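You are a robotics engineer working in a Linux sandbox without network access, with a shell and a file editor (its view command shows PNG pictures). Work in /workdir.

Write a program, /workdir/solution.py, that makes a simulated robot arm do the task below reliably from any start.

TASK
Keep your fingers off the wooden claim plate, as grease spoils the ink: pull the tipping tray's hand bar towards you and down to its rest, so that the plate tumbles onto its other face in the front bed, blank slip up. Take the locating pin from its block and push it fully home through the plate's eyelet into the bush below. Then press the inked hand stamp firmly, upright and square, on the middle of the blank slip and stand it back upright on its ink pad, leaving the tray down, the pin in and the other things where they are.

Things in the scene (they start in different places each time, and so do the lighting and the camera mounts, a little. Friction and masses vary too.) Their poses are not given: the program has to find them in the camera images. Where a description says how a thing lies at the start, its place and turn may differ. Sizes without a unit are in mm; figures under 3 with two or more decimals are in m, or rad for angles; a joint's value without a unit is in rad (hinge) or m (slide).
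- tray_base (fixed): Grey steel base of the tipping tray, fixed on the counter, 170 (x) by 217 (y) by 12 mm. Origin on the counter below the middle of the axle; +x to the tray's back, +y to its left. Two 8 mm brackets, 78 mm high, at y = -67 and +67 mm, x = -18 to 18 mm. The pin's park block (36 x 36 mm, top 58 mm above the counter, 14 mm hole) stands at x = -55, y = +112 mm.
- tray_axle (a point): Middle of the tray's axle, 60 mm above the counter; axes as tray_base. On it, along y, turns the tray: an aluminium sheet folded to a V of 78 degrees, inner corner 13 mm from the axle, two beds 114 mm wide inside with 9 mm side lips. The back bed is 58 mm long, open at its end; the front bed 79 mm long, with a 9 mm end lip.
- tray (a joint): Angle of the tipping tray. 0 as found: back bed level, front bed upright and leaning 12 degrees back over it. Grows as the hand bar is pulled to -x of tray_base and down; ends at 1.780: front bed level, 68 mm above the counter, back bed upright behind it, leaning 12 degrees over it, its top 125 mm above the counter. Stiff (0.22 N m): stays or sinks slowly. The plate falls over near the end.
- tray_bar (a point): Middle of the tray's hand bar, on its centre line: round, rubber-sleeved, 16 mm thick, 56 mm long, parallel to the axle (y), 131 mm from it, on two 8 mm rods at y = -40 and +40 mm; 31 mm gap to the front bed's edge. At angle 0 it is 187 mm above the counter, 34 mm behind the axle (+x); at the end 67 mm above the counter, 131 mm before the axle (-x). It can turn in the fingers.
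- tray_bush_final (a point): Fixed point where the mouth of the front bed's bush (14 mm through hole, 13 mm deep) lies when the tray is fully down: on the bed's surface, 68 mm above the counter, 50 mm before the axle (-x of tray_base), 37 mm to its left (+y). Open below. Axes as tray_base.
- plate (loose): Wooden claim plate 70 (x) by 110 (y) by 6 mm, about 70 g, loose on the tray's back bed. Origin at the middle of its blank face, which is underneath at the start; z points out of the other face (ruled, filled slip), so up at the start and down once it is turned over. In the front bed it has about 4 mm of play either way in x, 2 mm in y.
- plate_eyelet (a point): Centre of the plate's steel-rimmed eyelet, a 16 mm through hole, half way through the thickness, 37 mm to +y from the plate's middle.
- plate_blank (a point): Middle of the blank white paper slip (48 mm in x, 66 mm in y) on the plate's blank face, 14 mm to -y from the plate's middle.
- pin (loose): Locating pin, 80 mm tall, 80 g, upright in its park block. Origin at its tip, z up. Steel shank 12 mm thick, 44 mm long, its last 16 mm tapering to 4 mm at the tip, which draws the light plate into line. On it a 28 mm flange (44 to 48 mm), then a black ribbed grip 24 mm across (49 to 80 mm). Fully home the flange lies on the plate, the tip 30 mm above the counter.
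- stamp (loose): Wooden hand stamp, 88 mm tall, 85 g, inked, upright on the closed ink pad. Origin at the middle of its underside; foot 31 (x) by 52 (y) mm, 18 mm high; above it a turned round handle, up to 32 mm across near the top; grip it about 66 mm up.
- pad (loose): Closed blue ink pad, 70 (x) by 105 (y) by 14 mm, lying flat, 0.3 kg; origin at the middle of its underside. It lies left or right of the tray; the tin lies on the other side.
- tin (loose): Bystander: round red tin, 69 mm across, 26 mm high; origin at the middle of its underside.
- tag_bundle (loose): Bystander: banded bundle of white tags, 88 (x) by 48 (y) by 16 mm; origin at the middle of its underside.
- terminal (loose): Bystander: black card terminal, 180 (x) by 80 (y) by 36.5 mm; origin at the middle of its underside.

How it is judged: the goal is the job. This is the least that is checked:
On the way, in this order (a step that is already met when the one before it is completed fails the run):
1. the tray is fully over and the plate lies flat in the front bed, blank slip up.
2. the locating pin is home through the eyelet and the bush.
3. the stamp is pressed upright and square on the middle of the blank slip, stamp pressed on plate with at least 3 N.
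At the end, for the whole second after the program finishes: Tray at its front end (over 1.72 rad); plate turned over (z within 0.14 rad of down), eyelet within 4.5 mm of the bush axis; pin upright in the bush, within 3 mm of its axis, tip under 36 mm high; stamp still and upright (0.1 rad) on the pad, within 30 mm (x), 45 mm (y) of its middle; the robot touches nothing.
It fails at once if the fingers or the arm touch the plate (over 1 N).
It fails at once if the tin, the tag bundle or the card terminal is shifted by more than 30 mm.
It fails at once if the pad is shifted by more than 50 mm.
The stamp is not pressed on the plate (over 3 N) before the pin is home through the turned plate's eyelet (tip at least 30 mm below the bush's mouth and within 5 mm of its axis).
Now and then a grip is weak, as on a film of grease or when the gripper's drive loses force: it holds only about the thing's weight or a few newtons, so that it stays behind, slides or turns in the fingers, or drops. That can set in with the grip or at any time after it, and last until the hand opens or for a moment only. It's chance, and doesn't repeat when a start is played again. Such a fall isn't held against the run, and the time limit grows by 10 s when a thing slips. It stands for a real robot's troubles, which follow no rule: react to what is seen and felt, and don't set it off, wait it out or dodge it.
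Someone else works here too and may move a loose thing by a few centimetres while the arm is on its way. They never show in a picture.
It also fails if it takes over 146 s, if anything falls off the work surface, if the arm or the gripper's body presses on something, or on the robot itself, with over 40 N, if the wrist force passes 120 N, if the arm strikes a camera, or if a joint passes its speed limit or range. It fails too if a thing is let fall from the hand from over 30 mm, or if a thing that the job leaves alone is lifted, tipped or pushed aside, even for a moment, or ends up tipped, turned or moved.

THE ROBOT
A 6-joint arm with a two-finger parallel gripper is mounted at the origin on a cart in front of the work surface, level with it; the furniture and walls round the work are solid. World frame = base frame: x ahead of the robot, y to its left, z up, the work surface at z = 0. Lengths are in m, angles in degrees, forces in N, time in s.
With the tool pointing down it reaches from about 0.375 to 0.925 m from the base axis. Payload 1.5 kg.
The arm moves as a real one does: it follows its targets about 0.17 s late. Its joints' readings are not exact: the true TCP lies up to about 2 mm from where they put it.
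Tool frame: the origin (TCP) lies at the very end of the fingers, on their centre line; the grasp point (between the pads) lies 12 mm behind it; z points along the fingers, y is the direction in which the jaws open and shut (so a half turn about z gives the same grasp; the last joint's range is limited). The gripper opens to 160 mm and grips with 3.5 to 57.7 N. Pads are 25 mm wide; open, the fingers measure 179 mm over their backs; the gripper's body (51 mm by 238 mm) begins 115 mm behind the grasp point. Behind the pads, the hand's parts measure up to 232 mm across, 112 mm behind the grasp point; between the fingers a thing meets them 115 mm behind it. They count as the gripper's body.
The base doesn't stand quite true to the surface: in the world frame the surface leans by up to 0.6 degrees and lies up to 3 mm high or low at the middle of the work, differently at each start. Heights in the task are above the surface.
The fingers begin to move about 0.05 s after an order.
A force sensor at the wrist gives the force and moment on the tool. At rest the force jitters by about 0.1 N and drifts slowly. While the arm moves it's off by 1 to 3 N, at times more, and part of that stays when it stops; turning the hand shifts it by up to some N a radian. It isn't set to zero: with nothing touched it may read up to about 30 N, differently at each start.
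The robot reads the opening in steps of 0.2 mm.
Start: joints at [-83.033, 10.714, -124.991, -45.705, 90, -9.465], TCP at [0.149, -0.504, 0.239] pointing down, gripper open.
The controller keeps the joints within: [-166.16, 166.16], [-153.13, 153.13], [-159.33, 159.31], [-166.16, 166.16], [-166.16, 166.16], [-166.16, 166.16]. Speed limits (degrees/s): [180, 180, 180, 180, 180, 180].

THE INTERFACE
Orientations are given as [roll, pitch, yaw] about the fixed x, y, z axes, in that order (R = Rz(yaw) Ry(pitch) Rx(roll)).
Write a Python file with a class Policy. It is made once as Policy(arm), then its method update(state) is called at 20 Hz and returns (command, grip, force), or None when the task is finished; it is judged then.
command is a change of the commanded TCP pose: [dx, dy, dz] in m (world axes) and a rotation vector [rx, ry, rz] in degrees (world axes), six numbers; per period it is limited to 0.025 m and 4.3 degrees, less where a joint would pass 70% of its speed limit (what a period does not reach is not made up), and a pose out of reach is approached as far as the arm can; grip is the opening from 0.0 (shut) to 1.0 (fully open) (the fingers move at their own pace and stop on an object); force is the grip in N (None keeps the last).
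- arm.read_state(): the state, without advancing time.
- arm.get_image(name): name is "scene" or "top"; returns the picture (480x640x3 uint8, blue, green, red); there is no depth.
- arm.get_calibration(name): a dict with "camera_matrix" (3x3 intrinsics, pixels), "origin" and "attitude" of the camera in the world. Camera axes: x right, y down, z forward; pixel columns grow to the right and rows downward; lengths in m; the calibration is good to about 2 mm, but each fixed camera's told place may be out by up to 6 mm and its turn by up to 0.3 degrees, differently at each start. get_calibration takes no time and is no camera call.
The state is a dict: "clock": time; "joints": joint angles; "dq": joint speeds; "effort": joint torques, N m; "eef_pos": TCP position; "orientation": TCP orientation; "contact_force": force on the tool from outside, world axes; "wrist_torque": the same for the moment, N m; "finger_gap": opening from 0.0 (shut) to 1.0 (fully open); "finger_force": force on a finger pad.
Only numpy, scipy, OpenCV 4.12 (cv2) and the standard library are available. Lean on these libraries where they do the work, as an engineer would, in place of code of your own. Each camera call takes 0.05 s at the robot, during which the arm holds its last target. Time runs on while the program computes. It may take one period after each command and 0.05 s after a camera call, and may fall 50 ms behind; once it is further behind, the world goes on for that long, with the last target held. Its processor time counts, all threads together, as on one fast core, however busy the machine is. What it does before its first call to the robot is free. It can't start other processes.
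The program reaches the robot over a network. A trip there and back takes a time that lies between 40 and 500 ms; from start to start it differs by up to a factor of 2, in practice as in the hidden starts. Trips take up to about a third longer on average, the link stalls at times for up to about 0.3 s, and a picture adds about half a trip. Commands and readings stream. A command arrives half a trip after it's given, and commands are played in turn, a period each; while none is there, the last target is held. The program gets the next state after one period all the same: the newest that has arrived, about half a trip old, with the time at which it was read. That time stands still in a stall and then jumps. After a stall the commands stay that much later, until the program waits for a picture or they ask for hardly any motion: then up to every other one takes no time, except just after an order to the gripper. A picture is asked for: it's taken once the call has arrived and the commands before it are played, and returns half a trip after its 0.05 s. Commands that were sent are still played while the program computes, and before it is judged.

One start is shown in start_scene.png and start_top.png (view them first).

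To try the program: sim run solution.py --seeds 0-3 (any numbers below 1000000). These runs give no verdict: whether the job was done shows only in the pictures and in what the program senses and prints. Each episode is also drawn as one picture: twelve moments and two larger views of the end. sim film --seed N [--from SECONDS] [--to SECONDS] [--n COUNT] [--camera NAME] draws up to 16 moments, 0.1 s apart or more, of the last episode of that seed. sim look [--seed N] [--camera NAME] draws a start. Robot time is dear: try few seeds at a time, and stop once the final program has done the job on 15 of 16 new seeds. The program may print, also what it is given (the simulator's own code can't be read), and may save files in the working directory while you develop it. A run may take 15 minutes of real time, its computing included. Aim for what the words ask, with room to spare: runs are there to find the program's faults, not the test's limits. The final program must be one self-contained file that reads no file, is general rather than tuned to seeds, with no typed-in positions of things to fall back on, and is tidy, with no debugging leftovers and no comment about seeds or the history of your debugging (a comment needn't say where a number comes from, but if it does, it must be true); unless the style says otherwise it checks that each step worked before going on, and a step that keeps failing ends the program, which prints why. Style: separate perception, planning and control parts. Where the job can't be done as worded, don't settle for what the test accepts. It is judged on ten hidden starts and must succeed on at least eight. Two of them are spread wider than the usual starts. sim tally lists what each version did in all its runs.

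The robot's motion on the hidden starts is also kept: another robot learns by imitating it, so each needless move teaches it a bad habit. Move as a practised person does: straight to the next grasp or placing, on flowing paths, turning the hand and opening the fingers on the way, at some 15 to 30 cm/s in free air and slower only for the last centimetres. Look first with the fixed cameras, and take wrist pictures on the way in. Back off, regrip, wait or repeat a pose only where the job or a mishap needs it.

View /workdir/start_scene.png

View /workdir/start_top.png

```bash
cd /workdir; ls -la; sim --help; sim run --help; sim look --help; sim film --help; nproc; python3 -V
```

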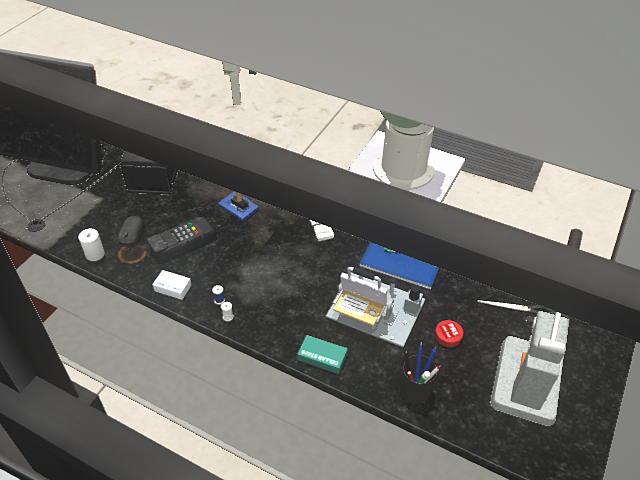

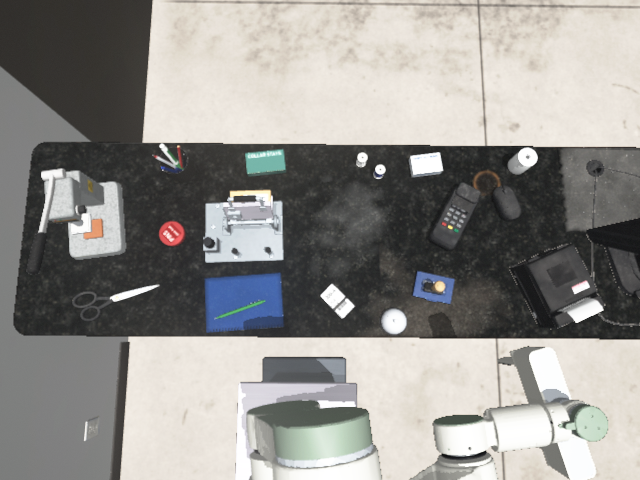

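```text
total 796
drwxr-xr-x  3 agent agent   4096 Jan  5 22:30 .
drwxr-xr-x 23 root  root    4096 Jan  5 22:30 ..
drwxr-xr-x  2 agent agent   4096 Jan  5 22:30 pics
-rw-r--r--  1 agent agent 422549 Jan  1  1970 start_scene.png
-rw-r--r--  1 agent agent 374196 Jan  1  1970 start_top.png
usage: sim [-h] {run,look,film,tally} ...

positional arguments:
  {run,look,film,tally}

options:
  -h, --help            show this help message and exit
usage: sim run [-h] [--seeds SEEDS] [--film] program

positional arguments:
  program

options:
  -h, --help     show this help message and exit
  --seeds SEEDS
  --film
usage: sim look [-h] [--seed SEED] [--camera CAMERA]

options:
  -h, --help       show this help message and exit
  --seed SEED
  --camera CAMERA
usage: sim film [-h] [--seed SEED] [--from START] [--to STOP] [--n N]
                [--camera CAMERA]

options:
  -h, --help       show this help message and exit
  --seed SEED
  --from START
  --to STOP
  --n N
  --camera CAMERA
4
Python 3.13.15
```

```bash
cd /workdir; for s in 0 1 2; do sim look --seed $s; done; sim look --seed 3 --camera top; ls -la pics; sim tally; python3 -c "import cv2,scipy,numpy;print(cv2.__version__,scipy.__version__,numpy.__version__)"; python3 -c "import matplotlib"; pip list 2>/dev/null
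```

```text
picture: /workdir/pics/look_1.png
picture: /workdir/pics/look_2.png
picture: /workdir/pics/look_3.png
picture: /workdir/pics/look_4.png
total 1672
drwxr-xr-x 2 agent agent   4096 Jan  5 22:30 .
drwxr-xr-x 3 agent agent   4096 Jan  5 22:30 ..
-rw-r--r-- 1 agent agent 424597 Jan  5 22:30 look_1.png
-rw-r--r-- 1 agent agent 449071 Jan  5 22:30 look_2.png
-rw-r--r-- 1 agent agent 434900 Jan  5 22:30 look_3.png
-rw-r--r-- 1 agent agent 387138 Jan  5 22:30 look_4.png
no runs yet
4.12.0 1.16.1 2.3.5
Traceback (most recent call last):
  File "<string>", line 1, in <module>
    import matplotlib
ModuleNotFoundError: No module named 'matplotlib'
```

View /workdir/pics/look_1.png

View /workdir/pics/look_2.png

View /workdir/pics/look_3.png

View /workdir/pics/look_4.png

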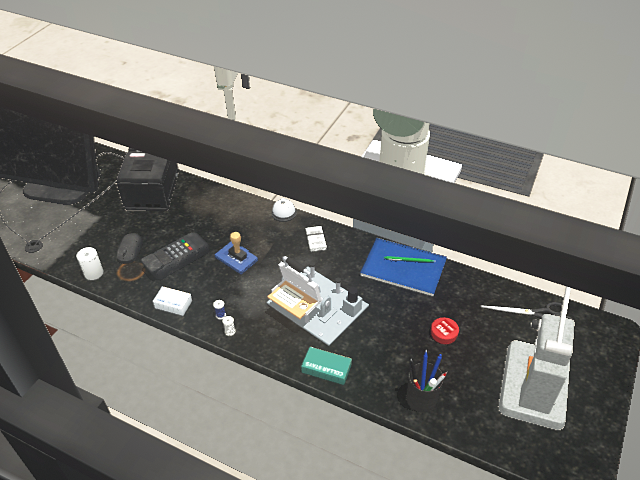

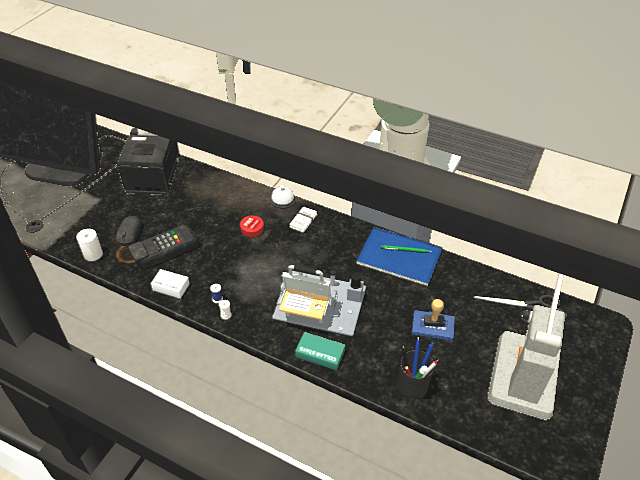

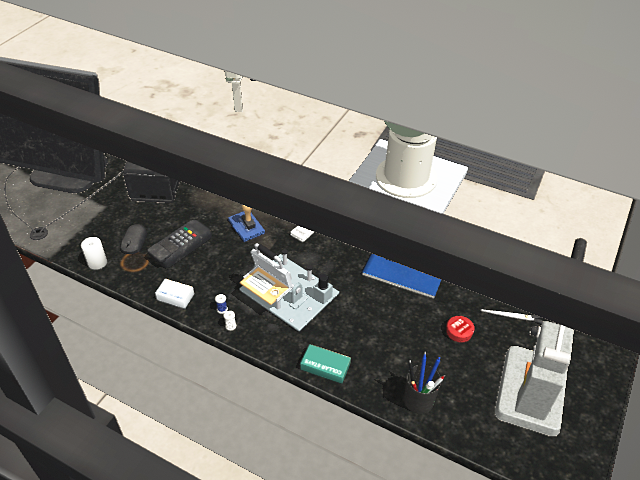

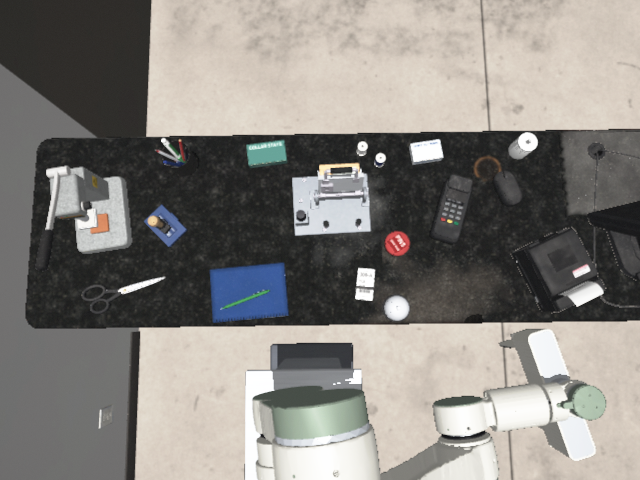

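```bash
cd /workdir; mkdir -p dev data; cat > dev/probe0.py <<'E'
import numpy as np, cv2, pickle, os, time
class Policy:
    def __init__(s, arm):
        s.arm=arm
    def update(s, st):
        a=s.arm
        d={'state':st}
        for n in ('top','scene'):
            d[n]=a.get_image(n); d[n+'_cal']=a.get_calibration(n); print(a.read_state()['clock'])
        d['top2']=a.get_image('top')
        k=len([f for f in os.listdir('/workdir/data') if f.startswith('s')])
        pickle.dump(d,open('/workdir/data/s%02d.pkl'%k,'wb'))
        if k==0: print(st, d['top_cal'], d['scene_cal'])
        return None
E
time sim run dev/probe0.py --seeds 0-11; ls data pics
```

```text
seed 0: ran (3.0 s)
  peaks (forces smoothed over 0.04 s; joint_speed as a share of its limit): {'wrist_N': 0.43, 'joint_speed': 0.0}
  printed:
    0.3917
    0.9417
    {'clock': 0.0, 'joints': array([ -83.03222271,   11.0182433 , -125.45109357,  -45.36846459,
             90.00225832,   -9.46542405]), 'dq': array([ 0.04949179, -0.09108235, -0.05671901, -0.11624183, -0.14114607,
           -0.00109489]), 'effort': array([-1.97929011e-01, -3.12212440e+01,  1.95824371e+01, -5.10155243e+00,
           -9.14599466e-03,  4.93642613e-03]), 'eef_pos': array([ 0.14775439, -0.49725294,  0.2310847 ]), 'orientation': array([-179.8167097 ,    1.08551073,  -73.56508402]), 'contact_force': array([ 2.46545316,  4.54499596, -7.60051777]), 'wrist_torque': array([ 0.15048628, -0.01234983,  0.04273075]), 'finger_force': 0.0, 'finger_gap': 1.000225056264066} {'camera_matrix': array([[511.00811709,   0.        , 320.8338131 ],
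           [  0.        , 511.00811709, 234.20401721],
           [  0.        ,   0.        ,   1.        ]]), 'origin': array([ 0.31188522, -0.05252143,  1.42967435]), 'attitude': array([-170.64848171,    0.19121238,  -89.85039559])} {'camera_matrix': array([[656.82007701,   0.        , 309.30065748],
           [  0.        , 656.82007701, 241.62193513],
           [  0.        ,   0.        ,   1.        ]]), 'origin': array([1.5794332 , 0.48286659, 1.39399249]), 'attitude': array([-135.90194226,    0.43057049,  116.51471074])}
seed 1: ran (2.98 s)
  peaks (forces smoothed over 0.04 s; joint_speed as a share of its limit): {'wrist_N': 0.04, 'joint_speed': 0.0}
  printed:
    0.3917
    0.9583
    {'clock': 0.0, 'joints': array([ -83.03737449,   10.71533958, -124.99543792,  -45.36921691,
             89.99835283,   -9.46515872]), 'dq': array([-0.02061664,  0.01676295, -0.10906827, -0.00602501,  0.15560211,
            0.11169043]), 'effort': array([ 2.66943886e-01, -3.40784367e+01,  2.16416041e+01, -5.01764865e+00,
            2.49891120e-02,  1.15255448e-02]), 'eef_pos': array([ 0.14825873, -0.50191686,  0.23726004]), 'orientation': array([-179.9454552 ,    0.33718132,  -73.57205037]), 'contact_force': array([ 0.62333694, -4.470915  , -1.96362069]), 'wrist_torque': array([0.02174138, 0.00454328, 0.01595812]), 'finger_force': 0.0, 'finger_gap': 1.000225056264066} {'camera_matrix': array([[511.00811709,   0.        , 320.8338131 ],
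           [  0.        , 511.00811709, 234.20401721],
           [  0.        ,   0.        ,   1.        ]]), 'origin': array([ 0.3231978 , -0.05447542,  1.42390462]), 'attitude': array([-172.51515804,   -0.27185142,  -91.0944794 ])} {'camera_matrix': array([[656.82007701,   0.        , 309.30065748],
           [  0.        , 656.82007701, 241.62193513],
           [  0.        ,   0.        ,   1.        ]]), 'origin': array([1.60684382, 0.50976246, 1.38167044]), 'attitude': array([-136.43657021,   -0.26520552,  117.90416984])}
seed 2: ran (3.37 s)
  peaks (forces smoothed over 0.04 s; joint_speed as a share of its limit): {'wrist_N': 0.03, 'joint_speed': 0.0}
  printed:
    0.4667
    1.1583
seed 3: ran (3.37 s)
  peaks (forces smoothed over 0.04 s; joint_speed as a share of its limit): {'wrist_N': 0.12, 'joint_speed': 0.0}
  printed:
    0.4583
    1.1667
seed 4: ran (3.28 s)
  peaks (forces smoothed over 0.04 s; joint_speed as a share of its limit): {'wrist_N': 0.03, 'joint_speed': 0.0}
  printed:
    0.45
    1.1333
seed 5: ran (2.79 s)
  peaks (forces smoothed over 0.04 s; joint_speed as a share of its limit): {'wrist_N': 0.03, 'joint_speed': 0.0}
  printed:
    0.3417
    0.825
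seed 6: ran (2.88 s)
  peaks (forces smoothed over 0.04 s; joint_speed as a share of its limit): {'wrist_N': 0.03, 'joint_speed': 0.0}
  printed:
    0.3583
    0.8917
seed 7: ran (3.68 s)
  peaks (forces smoothed over 0.04 s; joint_speed as a share of its limit): {'wrist_N': 0.11, 'joint_speed': 0.0}
  printed:
    0.5417
    1.3
seed 8: ran (3.22 s)
  peaks (forces smoothed over 0.04 s; joint_speed as a share of its limit): {'wrist_N': 0.04, 'joint_speed': 0.0}
  printed:
    0.475
    1.1083
seed 9: ran (2.84 s)
  peaks (forces smoothed over 0.04 s; joint_speed as a share of its limit): {'wrist_N': 0.03, 'joint_speed': 0.0}
  printed:
    0.3583
    0.875
seed 10: ran (3.69 s)
  peaks (forces smoothed over 0.04 s; joint_speed as a share of its limit): {'wrist_N': 0.42, 'joint_speed': 0.0}
  printed:
    0.5333
    1.3167
seed 11: ran (3.58 s)
  peaks (forces smoothed over 0.04 s; joint_speed as a share of its limit): {'wrist_N': 0.04, 'joint_speed': 0.0}
  printed:
    0.5417
    1.2667
12 run
data:
s00.pkl
s01.pkl
s02.pkl
s03.pkl
s04.pkl
s05.pkl
s06.pkl
s07.pkl
s08.pkl
s09.pkl
s10.pkl

pics:
look_1.png
look_2.png
look_3.png
look_4.png

real	0m17.982s
user	0m0.017s
sys	0m0.008s
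```

```bash
cd /workdir; cat > dev/v.py <<'E'
import numpy as np, cv2, pickle, glob
D=[pickle.load(open(f,'rb')) for f in sorted(glob.glob('data/s*.pkl'))]
ims=[d['top'][110:360,:] for d in D]+[np.zeros((250,640,3),np.uint8)]
cv2.imwrite('pics/a.png',np.vstack([np.hstack(ims[i:i+3]) for i in range(0,12,3)]))
for d in D: print(d['top_cal']['origin'],d['top_cal']['attitude'],d['top_cal']['camera_matrix'][0], np.std(d['top'].astype(float)-d['top2']))
t=cv2.imread('start_top.png');s=cv2.imread('start_scene.png')
z=lambda a:cv2.resize(a,None,fx=7,fy=7,interpolation=cv2.INTER_CUBIC)
cv2.imwrite('pics/b.png',np.vstack([np.hstack([z(t[175:275,185:305]),z(s[255:355,315:435])]),np.hstack([z(t[255:325,375:495]),z(s[170:240,180:300])])]))
E
python3 dev/v.py
```

View /workdir/pics/a.png

View /workdir/pics/b.png

```text
[ 0.31188522 -0.05252143  1.42967435] [-170.64848171    0.19121238  -89.85039559] [511.00811709   0.         320.8338131 ] 1.0952205300747995
[ 0.29860121 -0.06736285  1.4417428 ] [-171.06581798    0.43061471  -90.70623393] [511.00811709   0.         320.8338131 ] 1.0960522980504608
[ 0.29513304 -0.07284518  1.45025482] [-170.80507679    0.82645321  -91.66733884] [511.00811709   0.         320.8338131 ] 1.0506791028851608
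[ 0.28829334 -0.06931121  1.44817954] [-170.23216487    0.44042927  -91.12736619] [511.00811709   0.         320.8338131 ] 1.1095673786209521
[ 0.30615246 -0.0781124   1.45381775] [-171.49187344    0.17628368  -88.64478117] [511.00811709   0.         320.8338131 ] 1.065462939182327
[ 0.32194916 -0.05454171  1.42313166] [-170.85659851   -0.32643611  -91.86688202] [511.00811709   0.         320.8338131 ] 1.086358521189132
[ 0.30608253 -0.05785543  1.41964833] [-171.32994736   -0.97161873  -90.90098468] [511.00811709   0.         320.8338131 ] 1.0938102096724172
[ 0.31052152 -0.06610206  1.45572168] [-171.41812306   -0.35648131  -91.66729298] [511.00811709   0.         320.8338131 ] 1.032812059159095
[ 0.29191009 -0.04921136  1.44139645] [-170.17651438   -0.61516252  -91.63933003] [511.00811709   0.         320.8338131 ] 1.09649590778858
[ 0.2953503  -0.05648701  1.44700497] [-170.40281369    0.47208143  -89.42448504] [511.00811709   0.         320.8338131 ] 1.114587815723801
[ 0.2834218  -0.05368969  1.41672873] [-169.42550456   -0.23903385  -89.43165619] [511.00811709   0.         320.8338131 ] 1.0403293295082285
```

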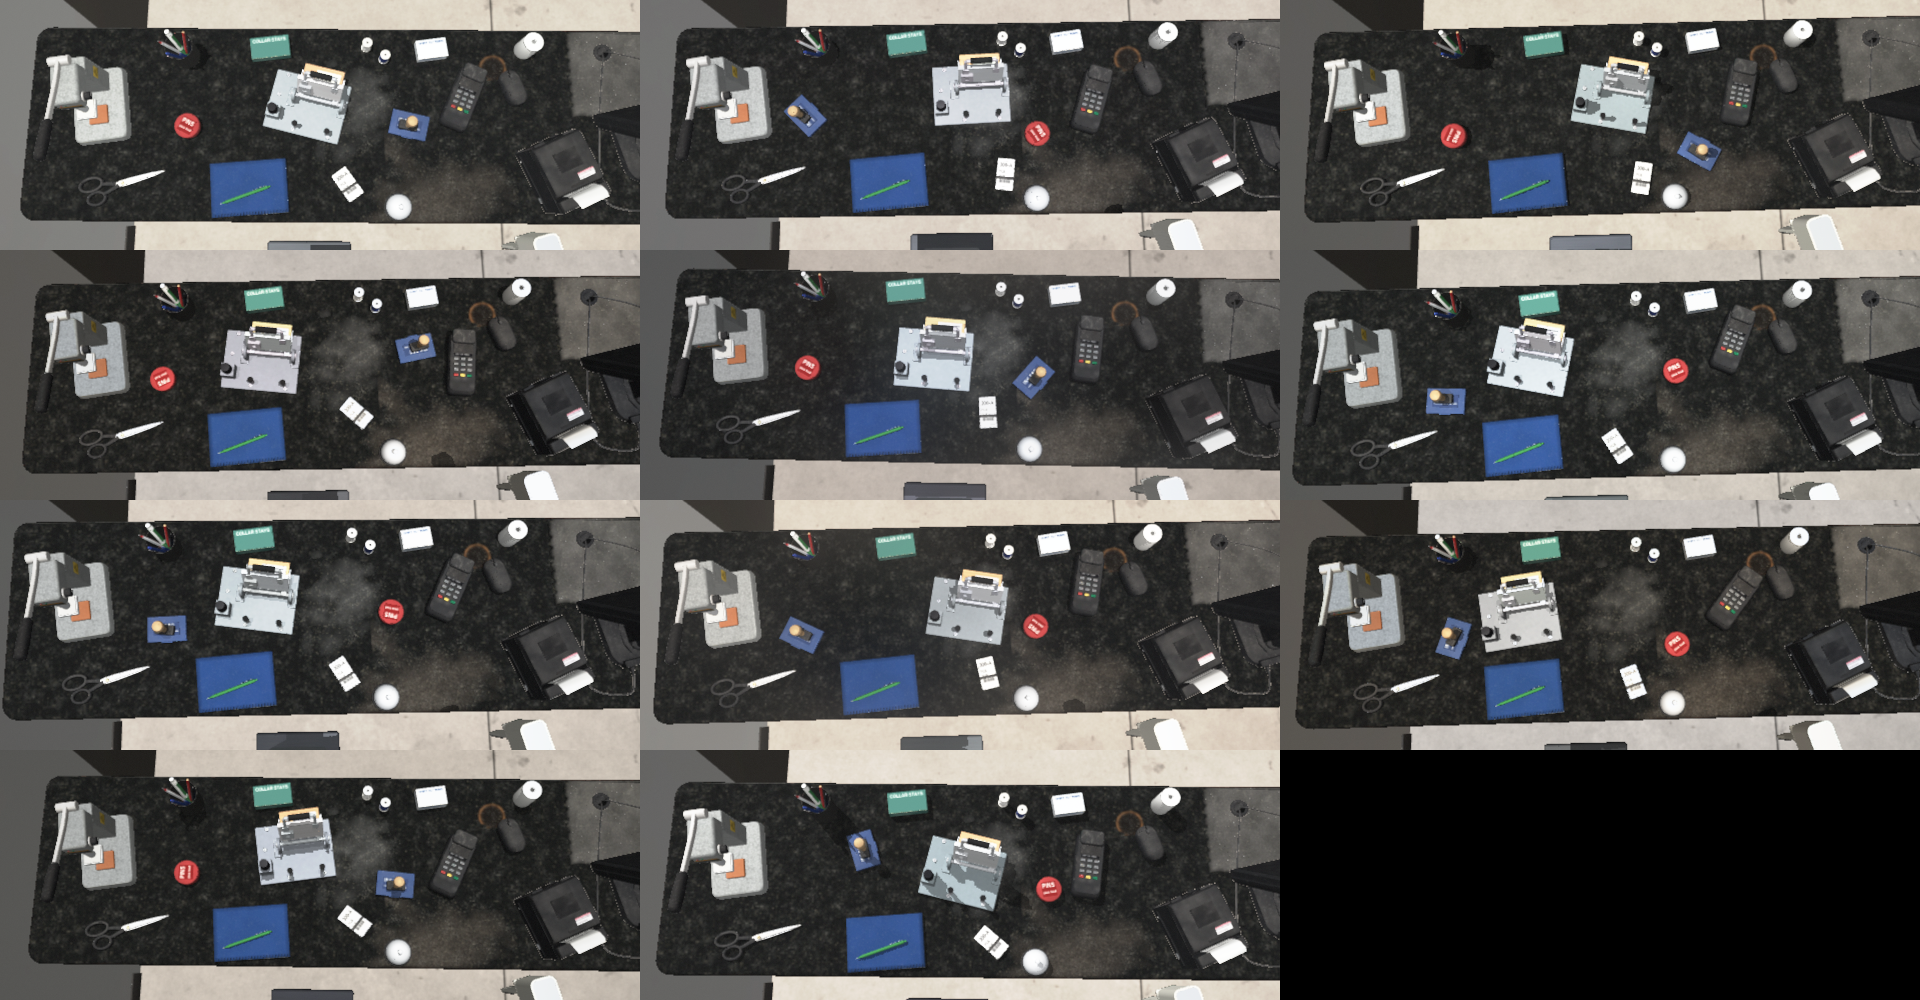

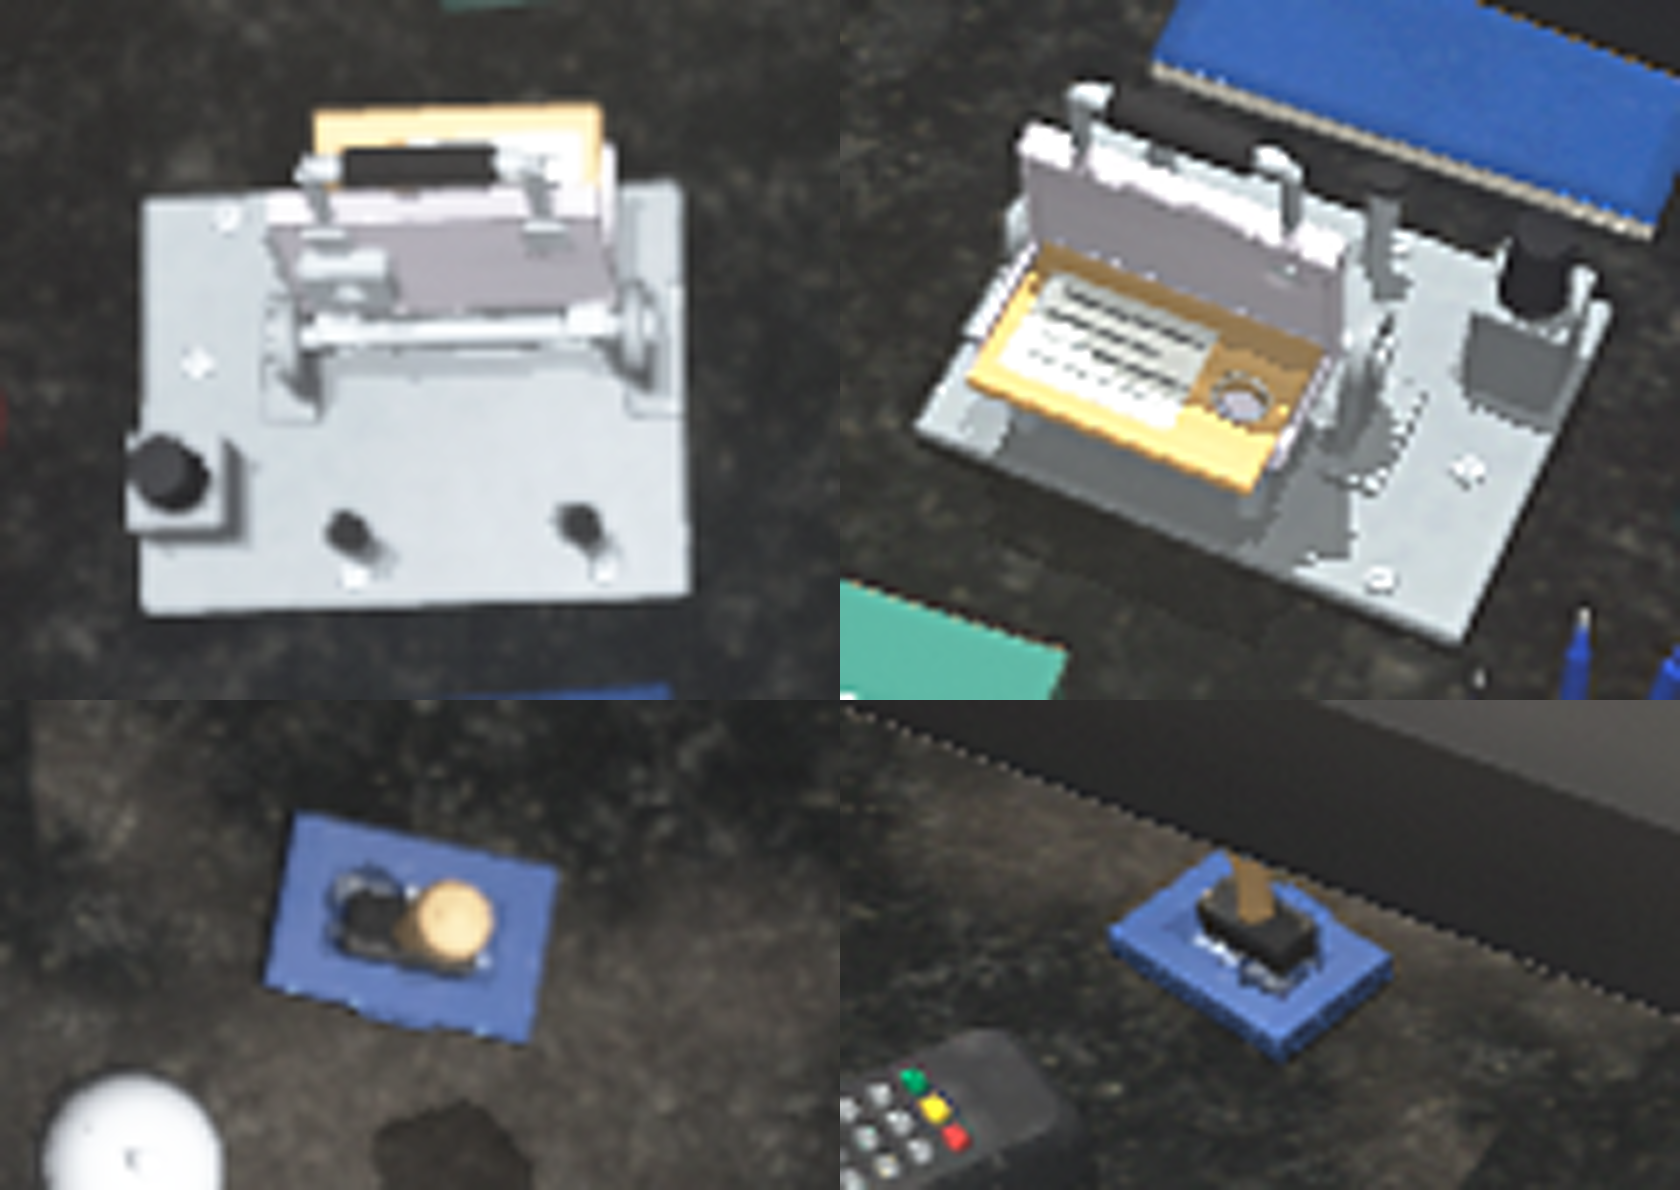

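```bash
cd /workdir; cat > dev/common.py <<'E'
import numpy as np, cv2, pickle, glob
from scipy.spatial.transform import Rotation as Rot
class Cam:
    def __init__(s,c):
        s.K=c['camera_matrix'];s.o=np.array(c['origin']);s.R=Rot.from_euler('xyz',c['attitude'],degrees=True).as_matrix()
    def proj(s,P):
        q=(np.asarray(P)-s.o)@s.R@s.K.T; return q[...,:2]/q[...,2:]
    def back(s,uv,z):
        d=s.R@np.linalg.solve(s.K,[uv[0],uv[1],1]); return s.o+d*(z-s.o[2])/d[2]
def crop(im,uv,w,f):
    return cv2.resize(cv2.getRectSubPix(im,(w,w),(round(uv[0])+.5,round(uv[1])+.5)),None,fx=f,fy=f,interpolation=cv2.INTER_CUBIC)
def grid(ims,n):
    ims=list(ims)+[np.zeros_like(ims[0])]*(-len(ims)%n)
    return np.vstack([np.hstack(ims[i:i+n]) for i in range(0,len(ims),n)])
def load(p='s'): return [pickle.load(open(f,'rb')) for f in sorted(glob.glob('/workdir/data/%s*.pkl'%p))]
E
cat > dev/v2.py <<'E'
from common import *
o=[]
for d in load():
    h=cv2.cvtColor(d['top'],cv2.COLOR_BGR2HSV)
    m=cv2.inRange(h,(100,80,70),(125,255,255))
    n,l,s,c=cv2.connectedComponentsWithStats(m)
    i=np.argmin(abs(s[:,4]-700))
    T=Cam(d['top_cal']);S=Cam(d['scene_cal'])
    p=T.back(c[i],.014);print(p);p[2]=.04
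    o+=[crop(d['top'],T.proj(p),54,6),crop(d['scene'],S.proj(p),54,6)]
cv2.imwrite('pics/a.png',grid(o,6))
E
python3 dev/v2.py
```

View /workdir/pics/a.png

```text
[ 0.54247016 -0.2930182   0.014     ]
[0.5534853  0.37648063 0.014     ]
[ 0.44409858 -0.33171637  0.014     ]
[ 0.60297167 -0.32942144  0.014     ]
[ 0.51622333 -0.27319089  0.014     ]
[0.4841836  0.35704916 0.014     ]
[0.51193068 0.3386806  0.014     ]
[0.50729342 0.37031524 0.014     ]
[0.50820212 0.34108574 0.014     ]
[ 0.51113711 -0.25237484  0.014     ]
[0.61128403 0.21634485 0.014     ]
```

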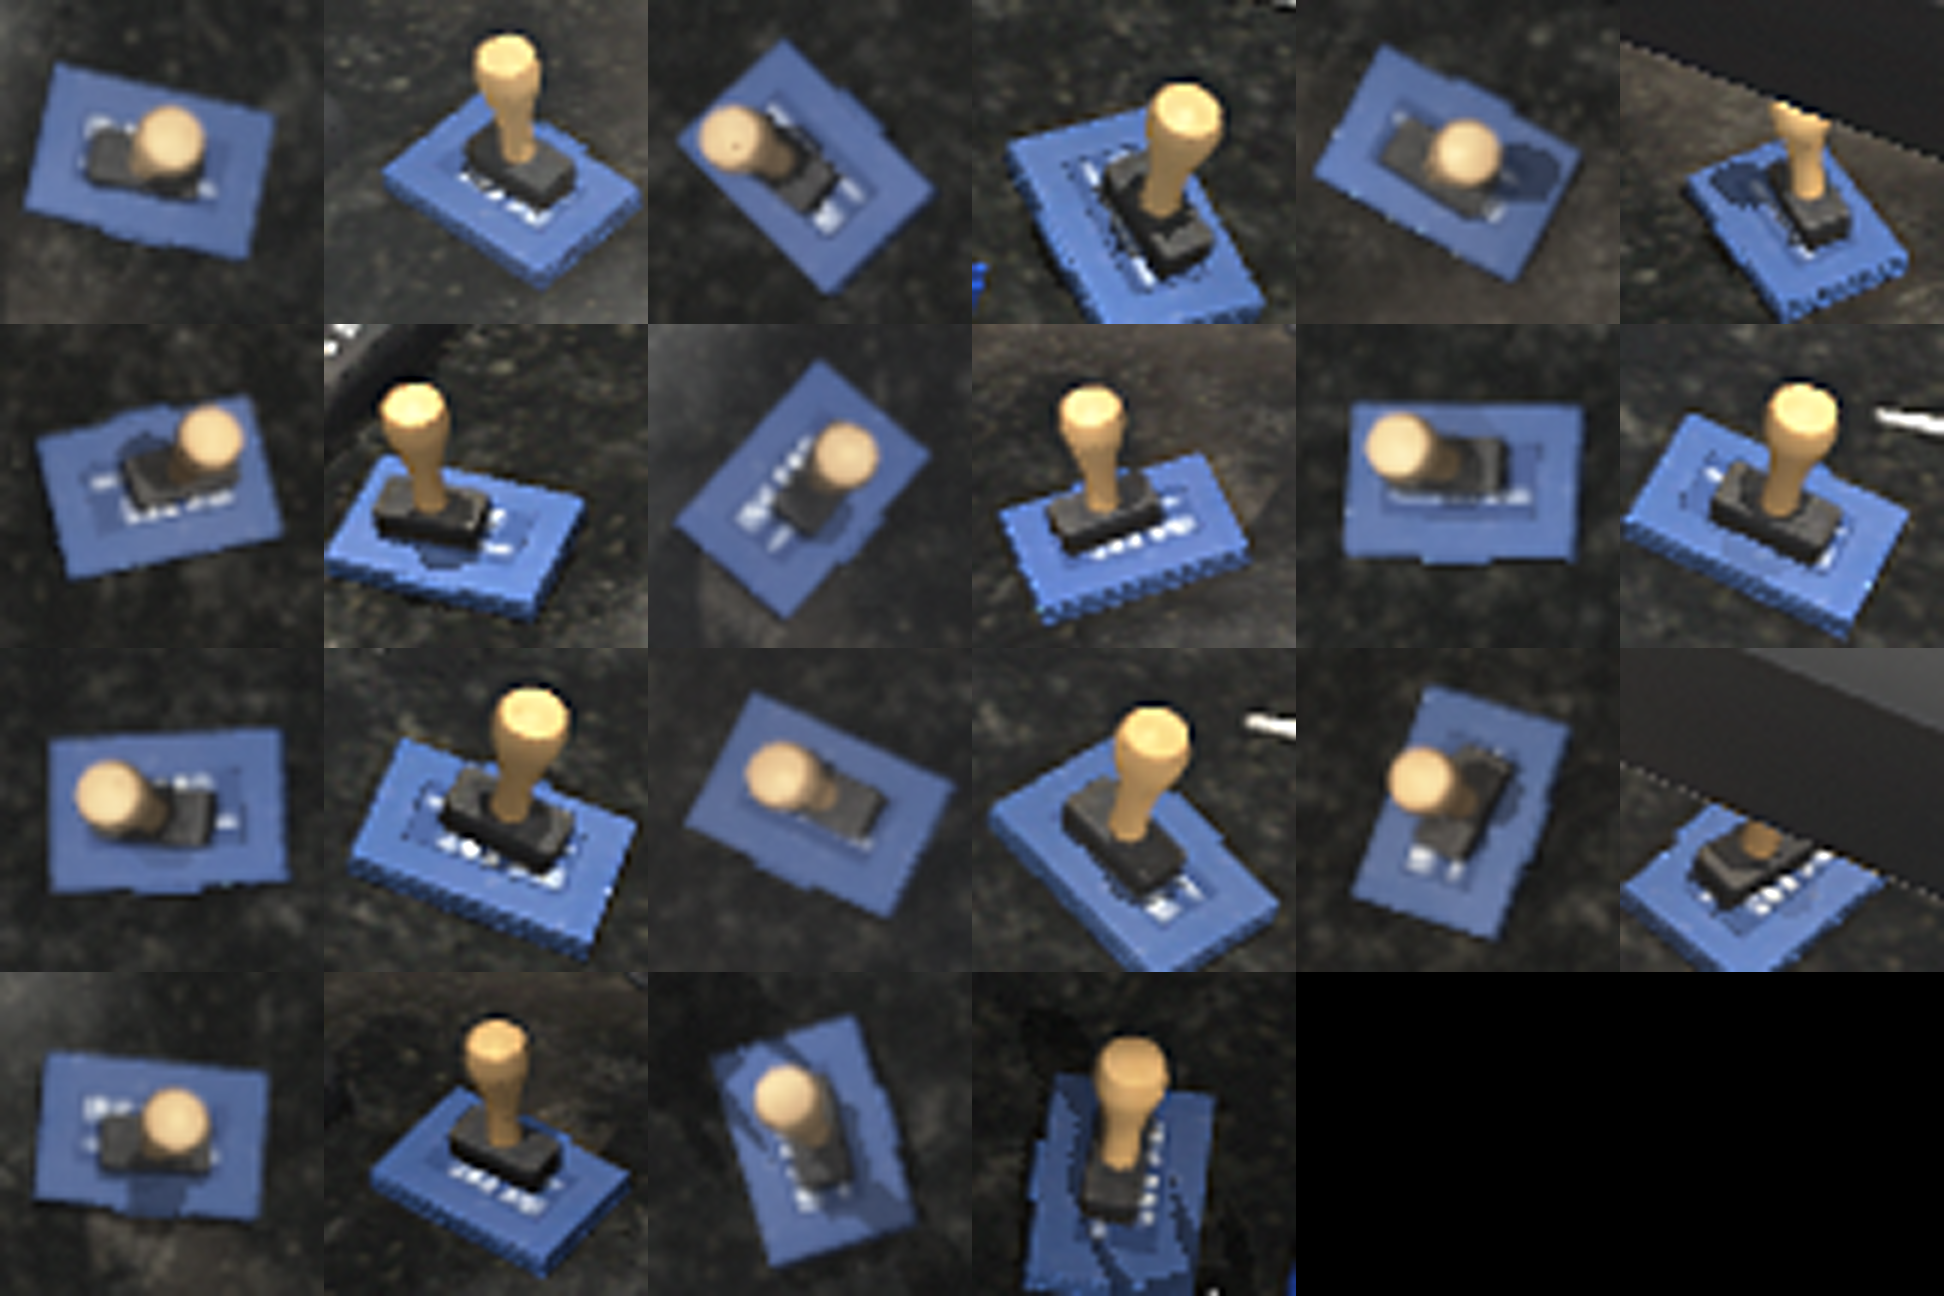

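```bash
cd /workdir; cat > dev/t1.py <<'E'
from common import *
from scipy.optimize import least_squares
from scipy.ndimage import map_coordinates
def Rz(a): return np.array([[np.cos(a),-np.sin(a),0],[np.sin(a),np.cos(a),0],[0,0,1]])
def W(p,P): return np.asarray(P)@Rz(p[2]).T+[p[0],p[1],0]
def rect(im,cam,p,z,xs,ys):
    X,Y=np.meshgrid(xs,ys,indexing='ij');uv=cam.proj(W(p,np.stack([X,Y,X*0+z],-1))).astype(np.float32)
    return cv2.remap(im,uv[...,0],uv[...,1],cv2.INTER_CUBIC)
def edges(im,cam,p,hx=.085,hy=.1085):
    g=cv2.cvtColor(im,cv2.COLOR_BGR2GRAY).astype(float);out=[]
    for k,(n,h,l) in enumerate([((1,0),hx,hy),((-1,0),hx,hy),((0,1),hy,hx),((0,-1),hy,hx)]):
        n=np.array([*n,0.]);t=np.array([-n[1],n[0],0]);o=np.arange(-.01,.0101,.0005)
        for s in np.arange(-l+.006,l-.005,.003):
            P=W(p,n*(h+o[:,None])+t*s+[0,0,.012]);v=map_coordinates(g,cam.proj(P)[:,::-1].T,order=1)
            a,b=v[:6].mean(),v[-6:].mean()
            if a-b<50: continue
            m=(a+b)/2;i=np.nonzero(v>m)[0][-1]
            if i>=len(v)-1: continue
            f=(v[i]-m)/(v[i]-v[i+1]);out.append([*(P[i]*(1-f)+P[i+1]*f)[:2],*n[:2],h,k])
    return np.array(out)
def res(p,E): return (((E[:,:2]-p[:2])@Rz(p[2])[:2,:2])*E[:,2:4]).sum(1)-E[:,4]
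def fit(im,cam,p):
    for _ in range(4):
        E=edges(im,cam,p);p=least_squares(res,p,args=(E,),loss='cauchy',f_scale=.001).x
    r=res(p,E);return p,np.round([np.median(r[E[:,5]==k])*1e3 for k in range(4)],1)
A=[];B=[];PP=[]
for d in load():
    T=Cam(d['top_cal']);S=Cam(d['scene_cal'])
    xs=np.arange(.5,.85,.002);ys=np.arange(-.3,.4,.002)
    g=(rect(d['top'],T,[0,0,0],.012,xs,ys).min(2)>90).astype(np.float32)*2-1
    best=(-1e9,)
    for a in np.radians(np.arange(-30,31,2)):
        u=np.arange(-.16,.1601,.002);X,Y=np.meshgrid(u,u,indexing='ij');x=X*np.cos(a)+Y*np.sin(a);y=-X*np.sin(a)+Y*np.cos(a)
        sd=np.maximum(abs(x)-.085,abs(y)-.1085);k=(-np.sign(sd)*(abs(sd)<.015)).astype(np.float32)
        r=cv2.filter2D(g,-1,k,borderType=cv2.BORDER_CONSTANT);i,j=np.unravel_index(r.argmax(),r.shape)
        best=max(best,(r.max(),xs[i],ys[j],a))
    p,r=fit(d['top'],T,np.array(best[1:]));q,r2=fit(d['scene'],S,p)
    print(np.round(p*[1e3,1e3,57.3],1),r,np.round((q-p)*[1e3,1e3,57.3],1),r2)
    u=np.arange(.18,-.15,-.0007)
    A.append(rect(d['top'],T,p,.012,u,u));B.append(rect(d['scene'],S,q,.012,u-.05,u-.03));PP.append((p,q))
    # dark features in the frame of the base's middle
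    for nm,z,c,w in(('pin',.094,(-.03,.088),(.02,.02)),('bar',.187,(.06,-.024),(.013,.033))):
        xs=c[0]+np.arange(-w[0],w[0],.0005);ys=c[1]+np.arange(-w[1],w[1],.0005)
        m=rect(d['top'],T,p,z,xs,ys).max(2)<90;n,l,s,cc=cv2.connectedComponentsWithStats(m.astype(np.uint8));i=1+s[1:,4].argmax()
        print('    ',nm,np.round([xs[0]*1e3+cc[i,1]/2,ys[0]*1e3+cc[i,0]/2],1),s[i,2:4]/2,end='')
    print()
pickle.dump(PP,open('data/poses.pk','wb'))
cv2.imwrite('pics/a.png',grid(A[:3]+[np.mean(A,0).astype(np.uint8)]+B[:3]+[np.mean(B,0).astype(np.uint8)]+B[7:11],4))
E
python3 dev/t1.py
```

View /workdir/pics/a.png

```text
[597.9  -7.4 -14.1] [-0. -0.  0. -0.] [ 8.6 -0.7  0. ] [ nan -0.1  0.1  1.1]
     pin [-35.6  91. ] [40. 40.]     bar [ 51.7 -27.9] [54.5 10.5]
[611.4 -88.7   2.6] [ 1.1  0.  -0.1 -0.5] [9.  3.6 0.2] [ 0.3  0.1 -0.1  0.2]
     pin [-31.3 106.3] [ 3.5 40. ]     bar [ 69.7 -24.8] [66.  7.]
[603.8 -94.4 -11.9] [ 0.3  0.  -0.  -0.1] [-1.3 -9.2  1.2] [ 0.1  0.1  nan -0.2]
     pin [-41.3  81.8] [26.  20.5]     bar [ 51.4 -28.9] [54.5  9.5]
[578.1 107.7  -6.4] [-1.7 -0.4 -0.7 -0.5] [ 4.  -5.   0.8] [ 1.1  0.6 -0.   3.5]
     pin [-34.2  91.8] [40. 40.]     bar [ 51.2 -27.7] [54.   9.5]
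[565.1  10.9  -3.5] [-0.7 -0.4 -0.2 -0.3] [5.9 0.4 0.2] [ 0.4  1.7 -0.1  3. ]
     pin [-41.2  82.6] [26.5 21. ]     bar [ 51.9 -26.6] [54. 11.]
[594.7 126.5 -12.3] [-1.7 -0.3 -0.5 -0.4] [ 0.1 -5.1  0.7] [0.4 2.4 0.  5.7]
     pin [-33.8  91.6] [40. 40.]     bar [ 51.7 -25.2] [54.5 10.5]
[592.4  92.9  -7.8] [-0.7 -0.1  0.2  0.2] [-7.1  3.1  0.2] [0.4 0.1 0.  2.1]
     pin [-34.6  92. ] [40. 40.]     bar [ 50.8 -28. ] [55.   8.5]
[569.  -99.8 -10.2] [-1.3 -0.4 -0.3 -0.5] [2.7 6.6 0.1] [ 1.9  0.7 -0.2  0.1]
     pin [-40.8  84.4] [26.5 21.5]     bar [ 51.8 -27.7] [54.5 11. ]
[567.9 159.2   8.1] [ 2.8 -0.  -0.3 -0.3] [14.7  0.9  1.4] [-0.5 -1.3 -0.   0.3]
     pin [-34.8  91.9] [40. 40.]     bar [ 51.6 -26.2] [54.5 10.5]
[605.   33.9   7.7] [-0.8 -0.1 -0.6 -0.6] [-3.2  5.9  0.5] [ 0.4  0.8 -0.1 -0.9]
     pin [-41.8  83. ] [25.5 20. ]     bar [ 51.5 -26. ] [53.5 10. ]
[581.4 -68.3 -13.7] [-0.1 -5.7 -0.3 -0.4] [-0.8  0.3  0.2] [nan 2.  0.1 1.4]
     pin [-30.3 103.5] [ 9. 40.]     bar [ 59.8 -24.2] [66. 26.]
numpy/_core/fromnumeric.py:3860: RuntimeWarning: Mean of empty slice.
  return _methods._mean(a, axis=axis, dtype=dtype,
numpy/_core/_methods.py:144: RuntimeWarning: invalid value encountered in scalar divide
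  ret = ret.dtype.type(ret / rcount)
```

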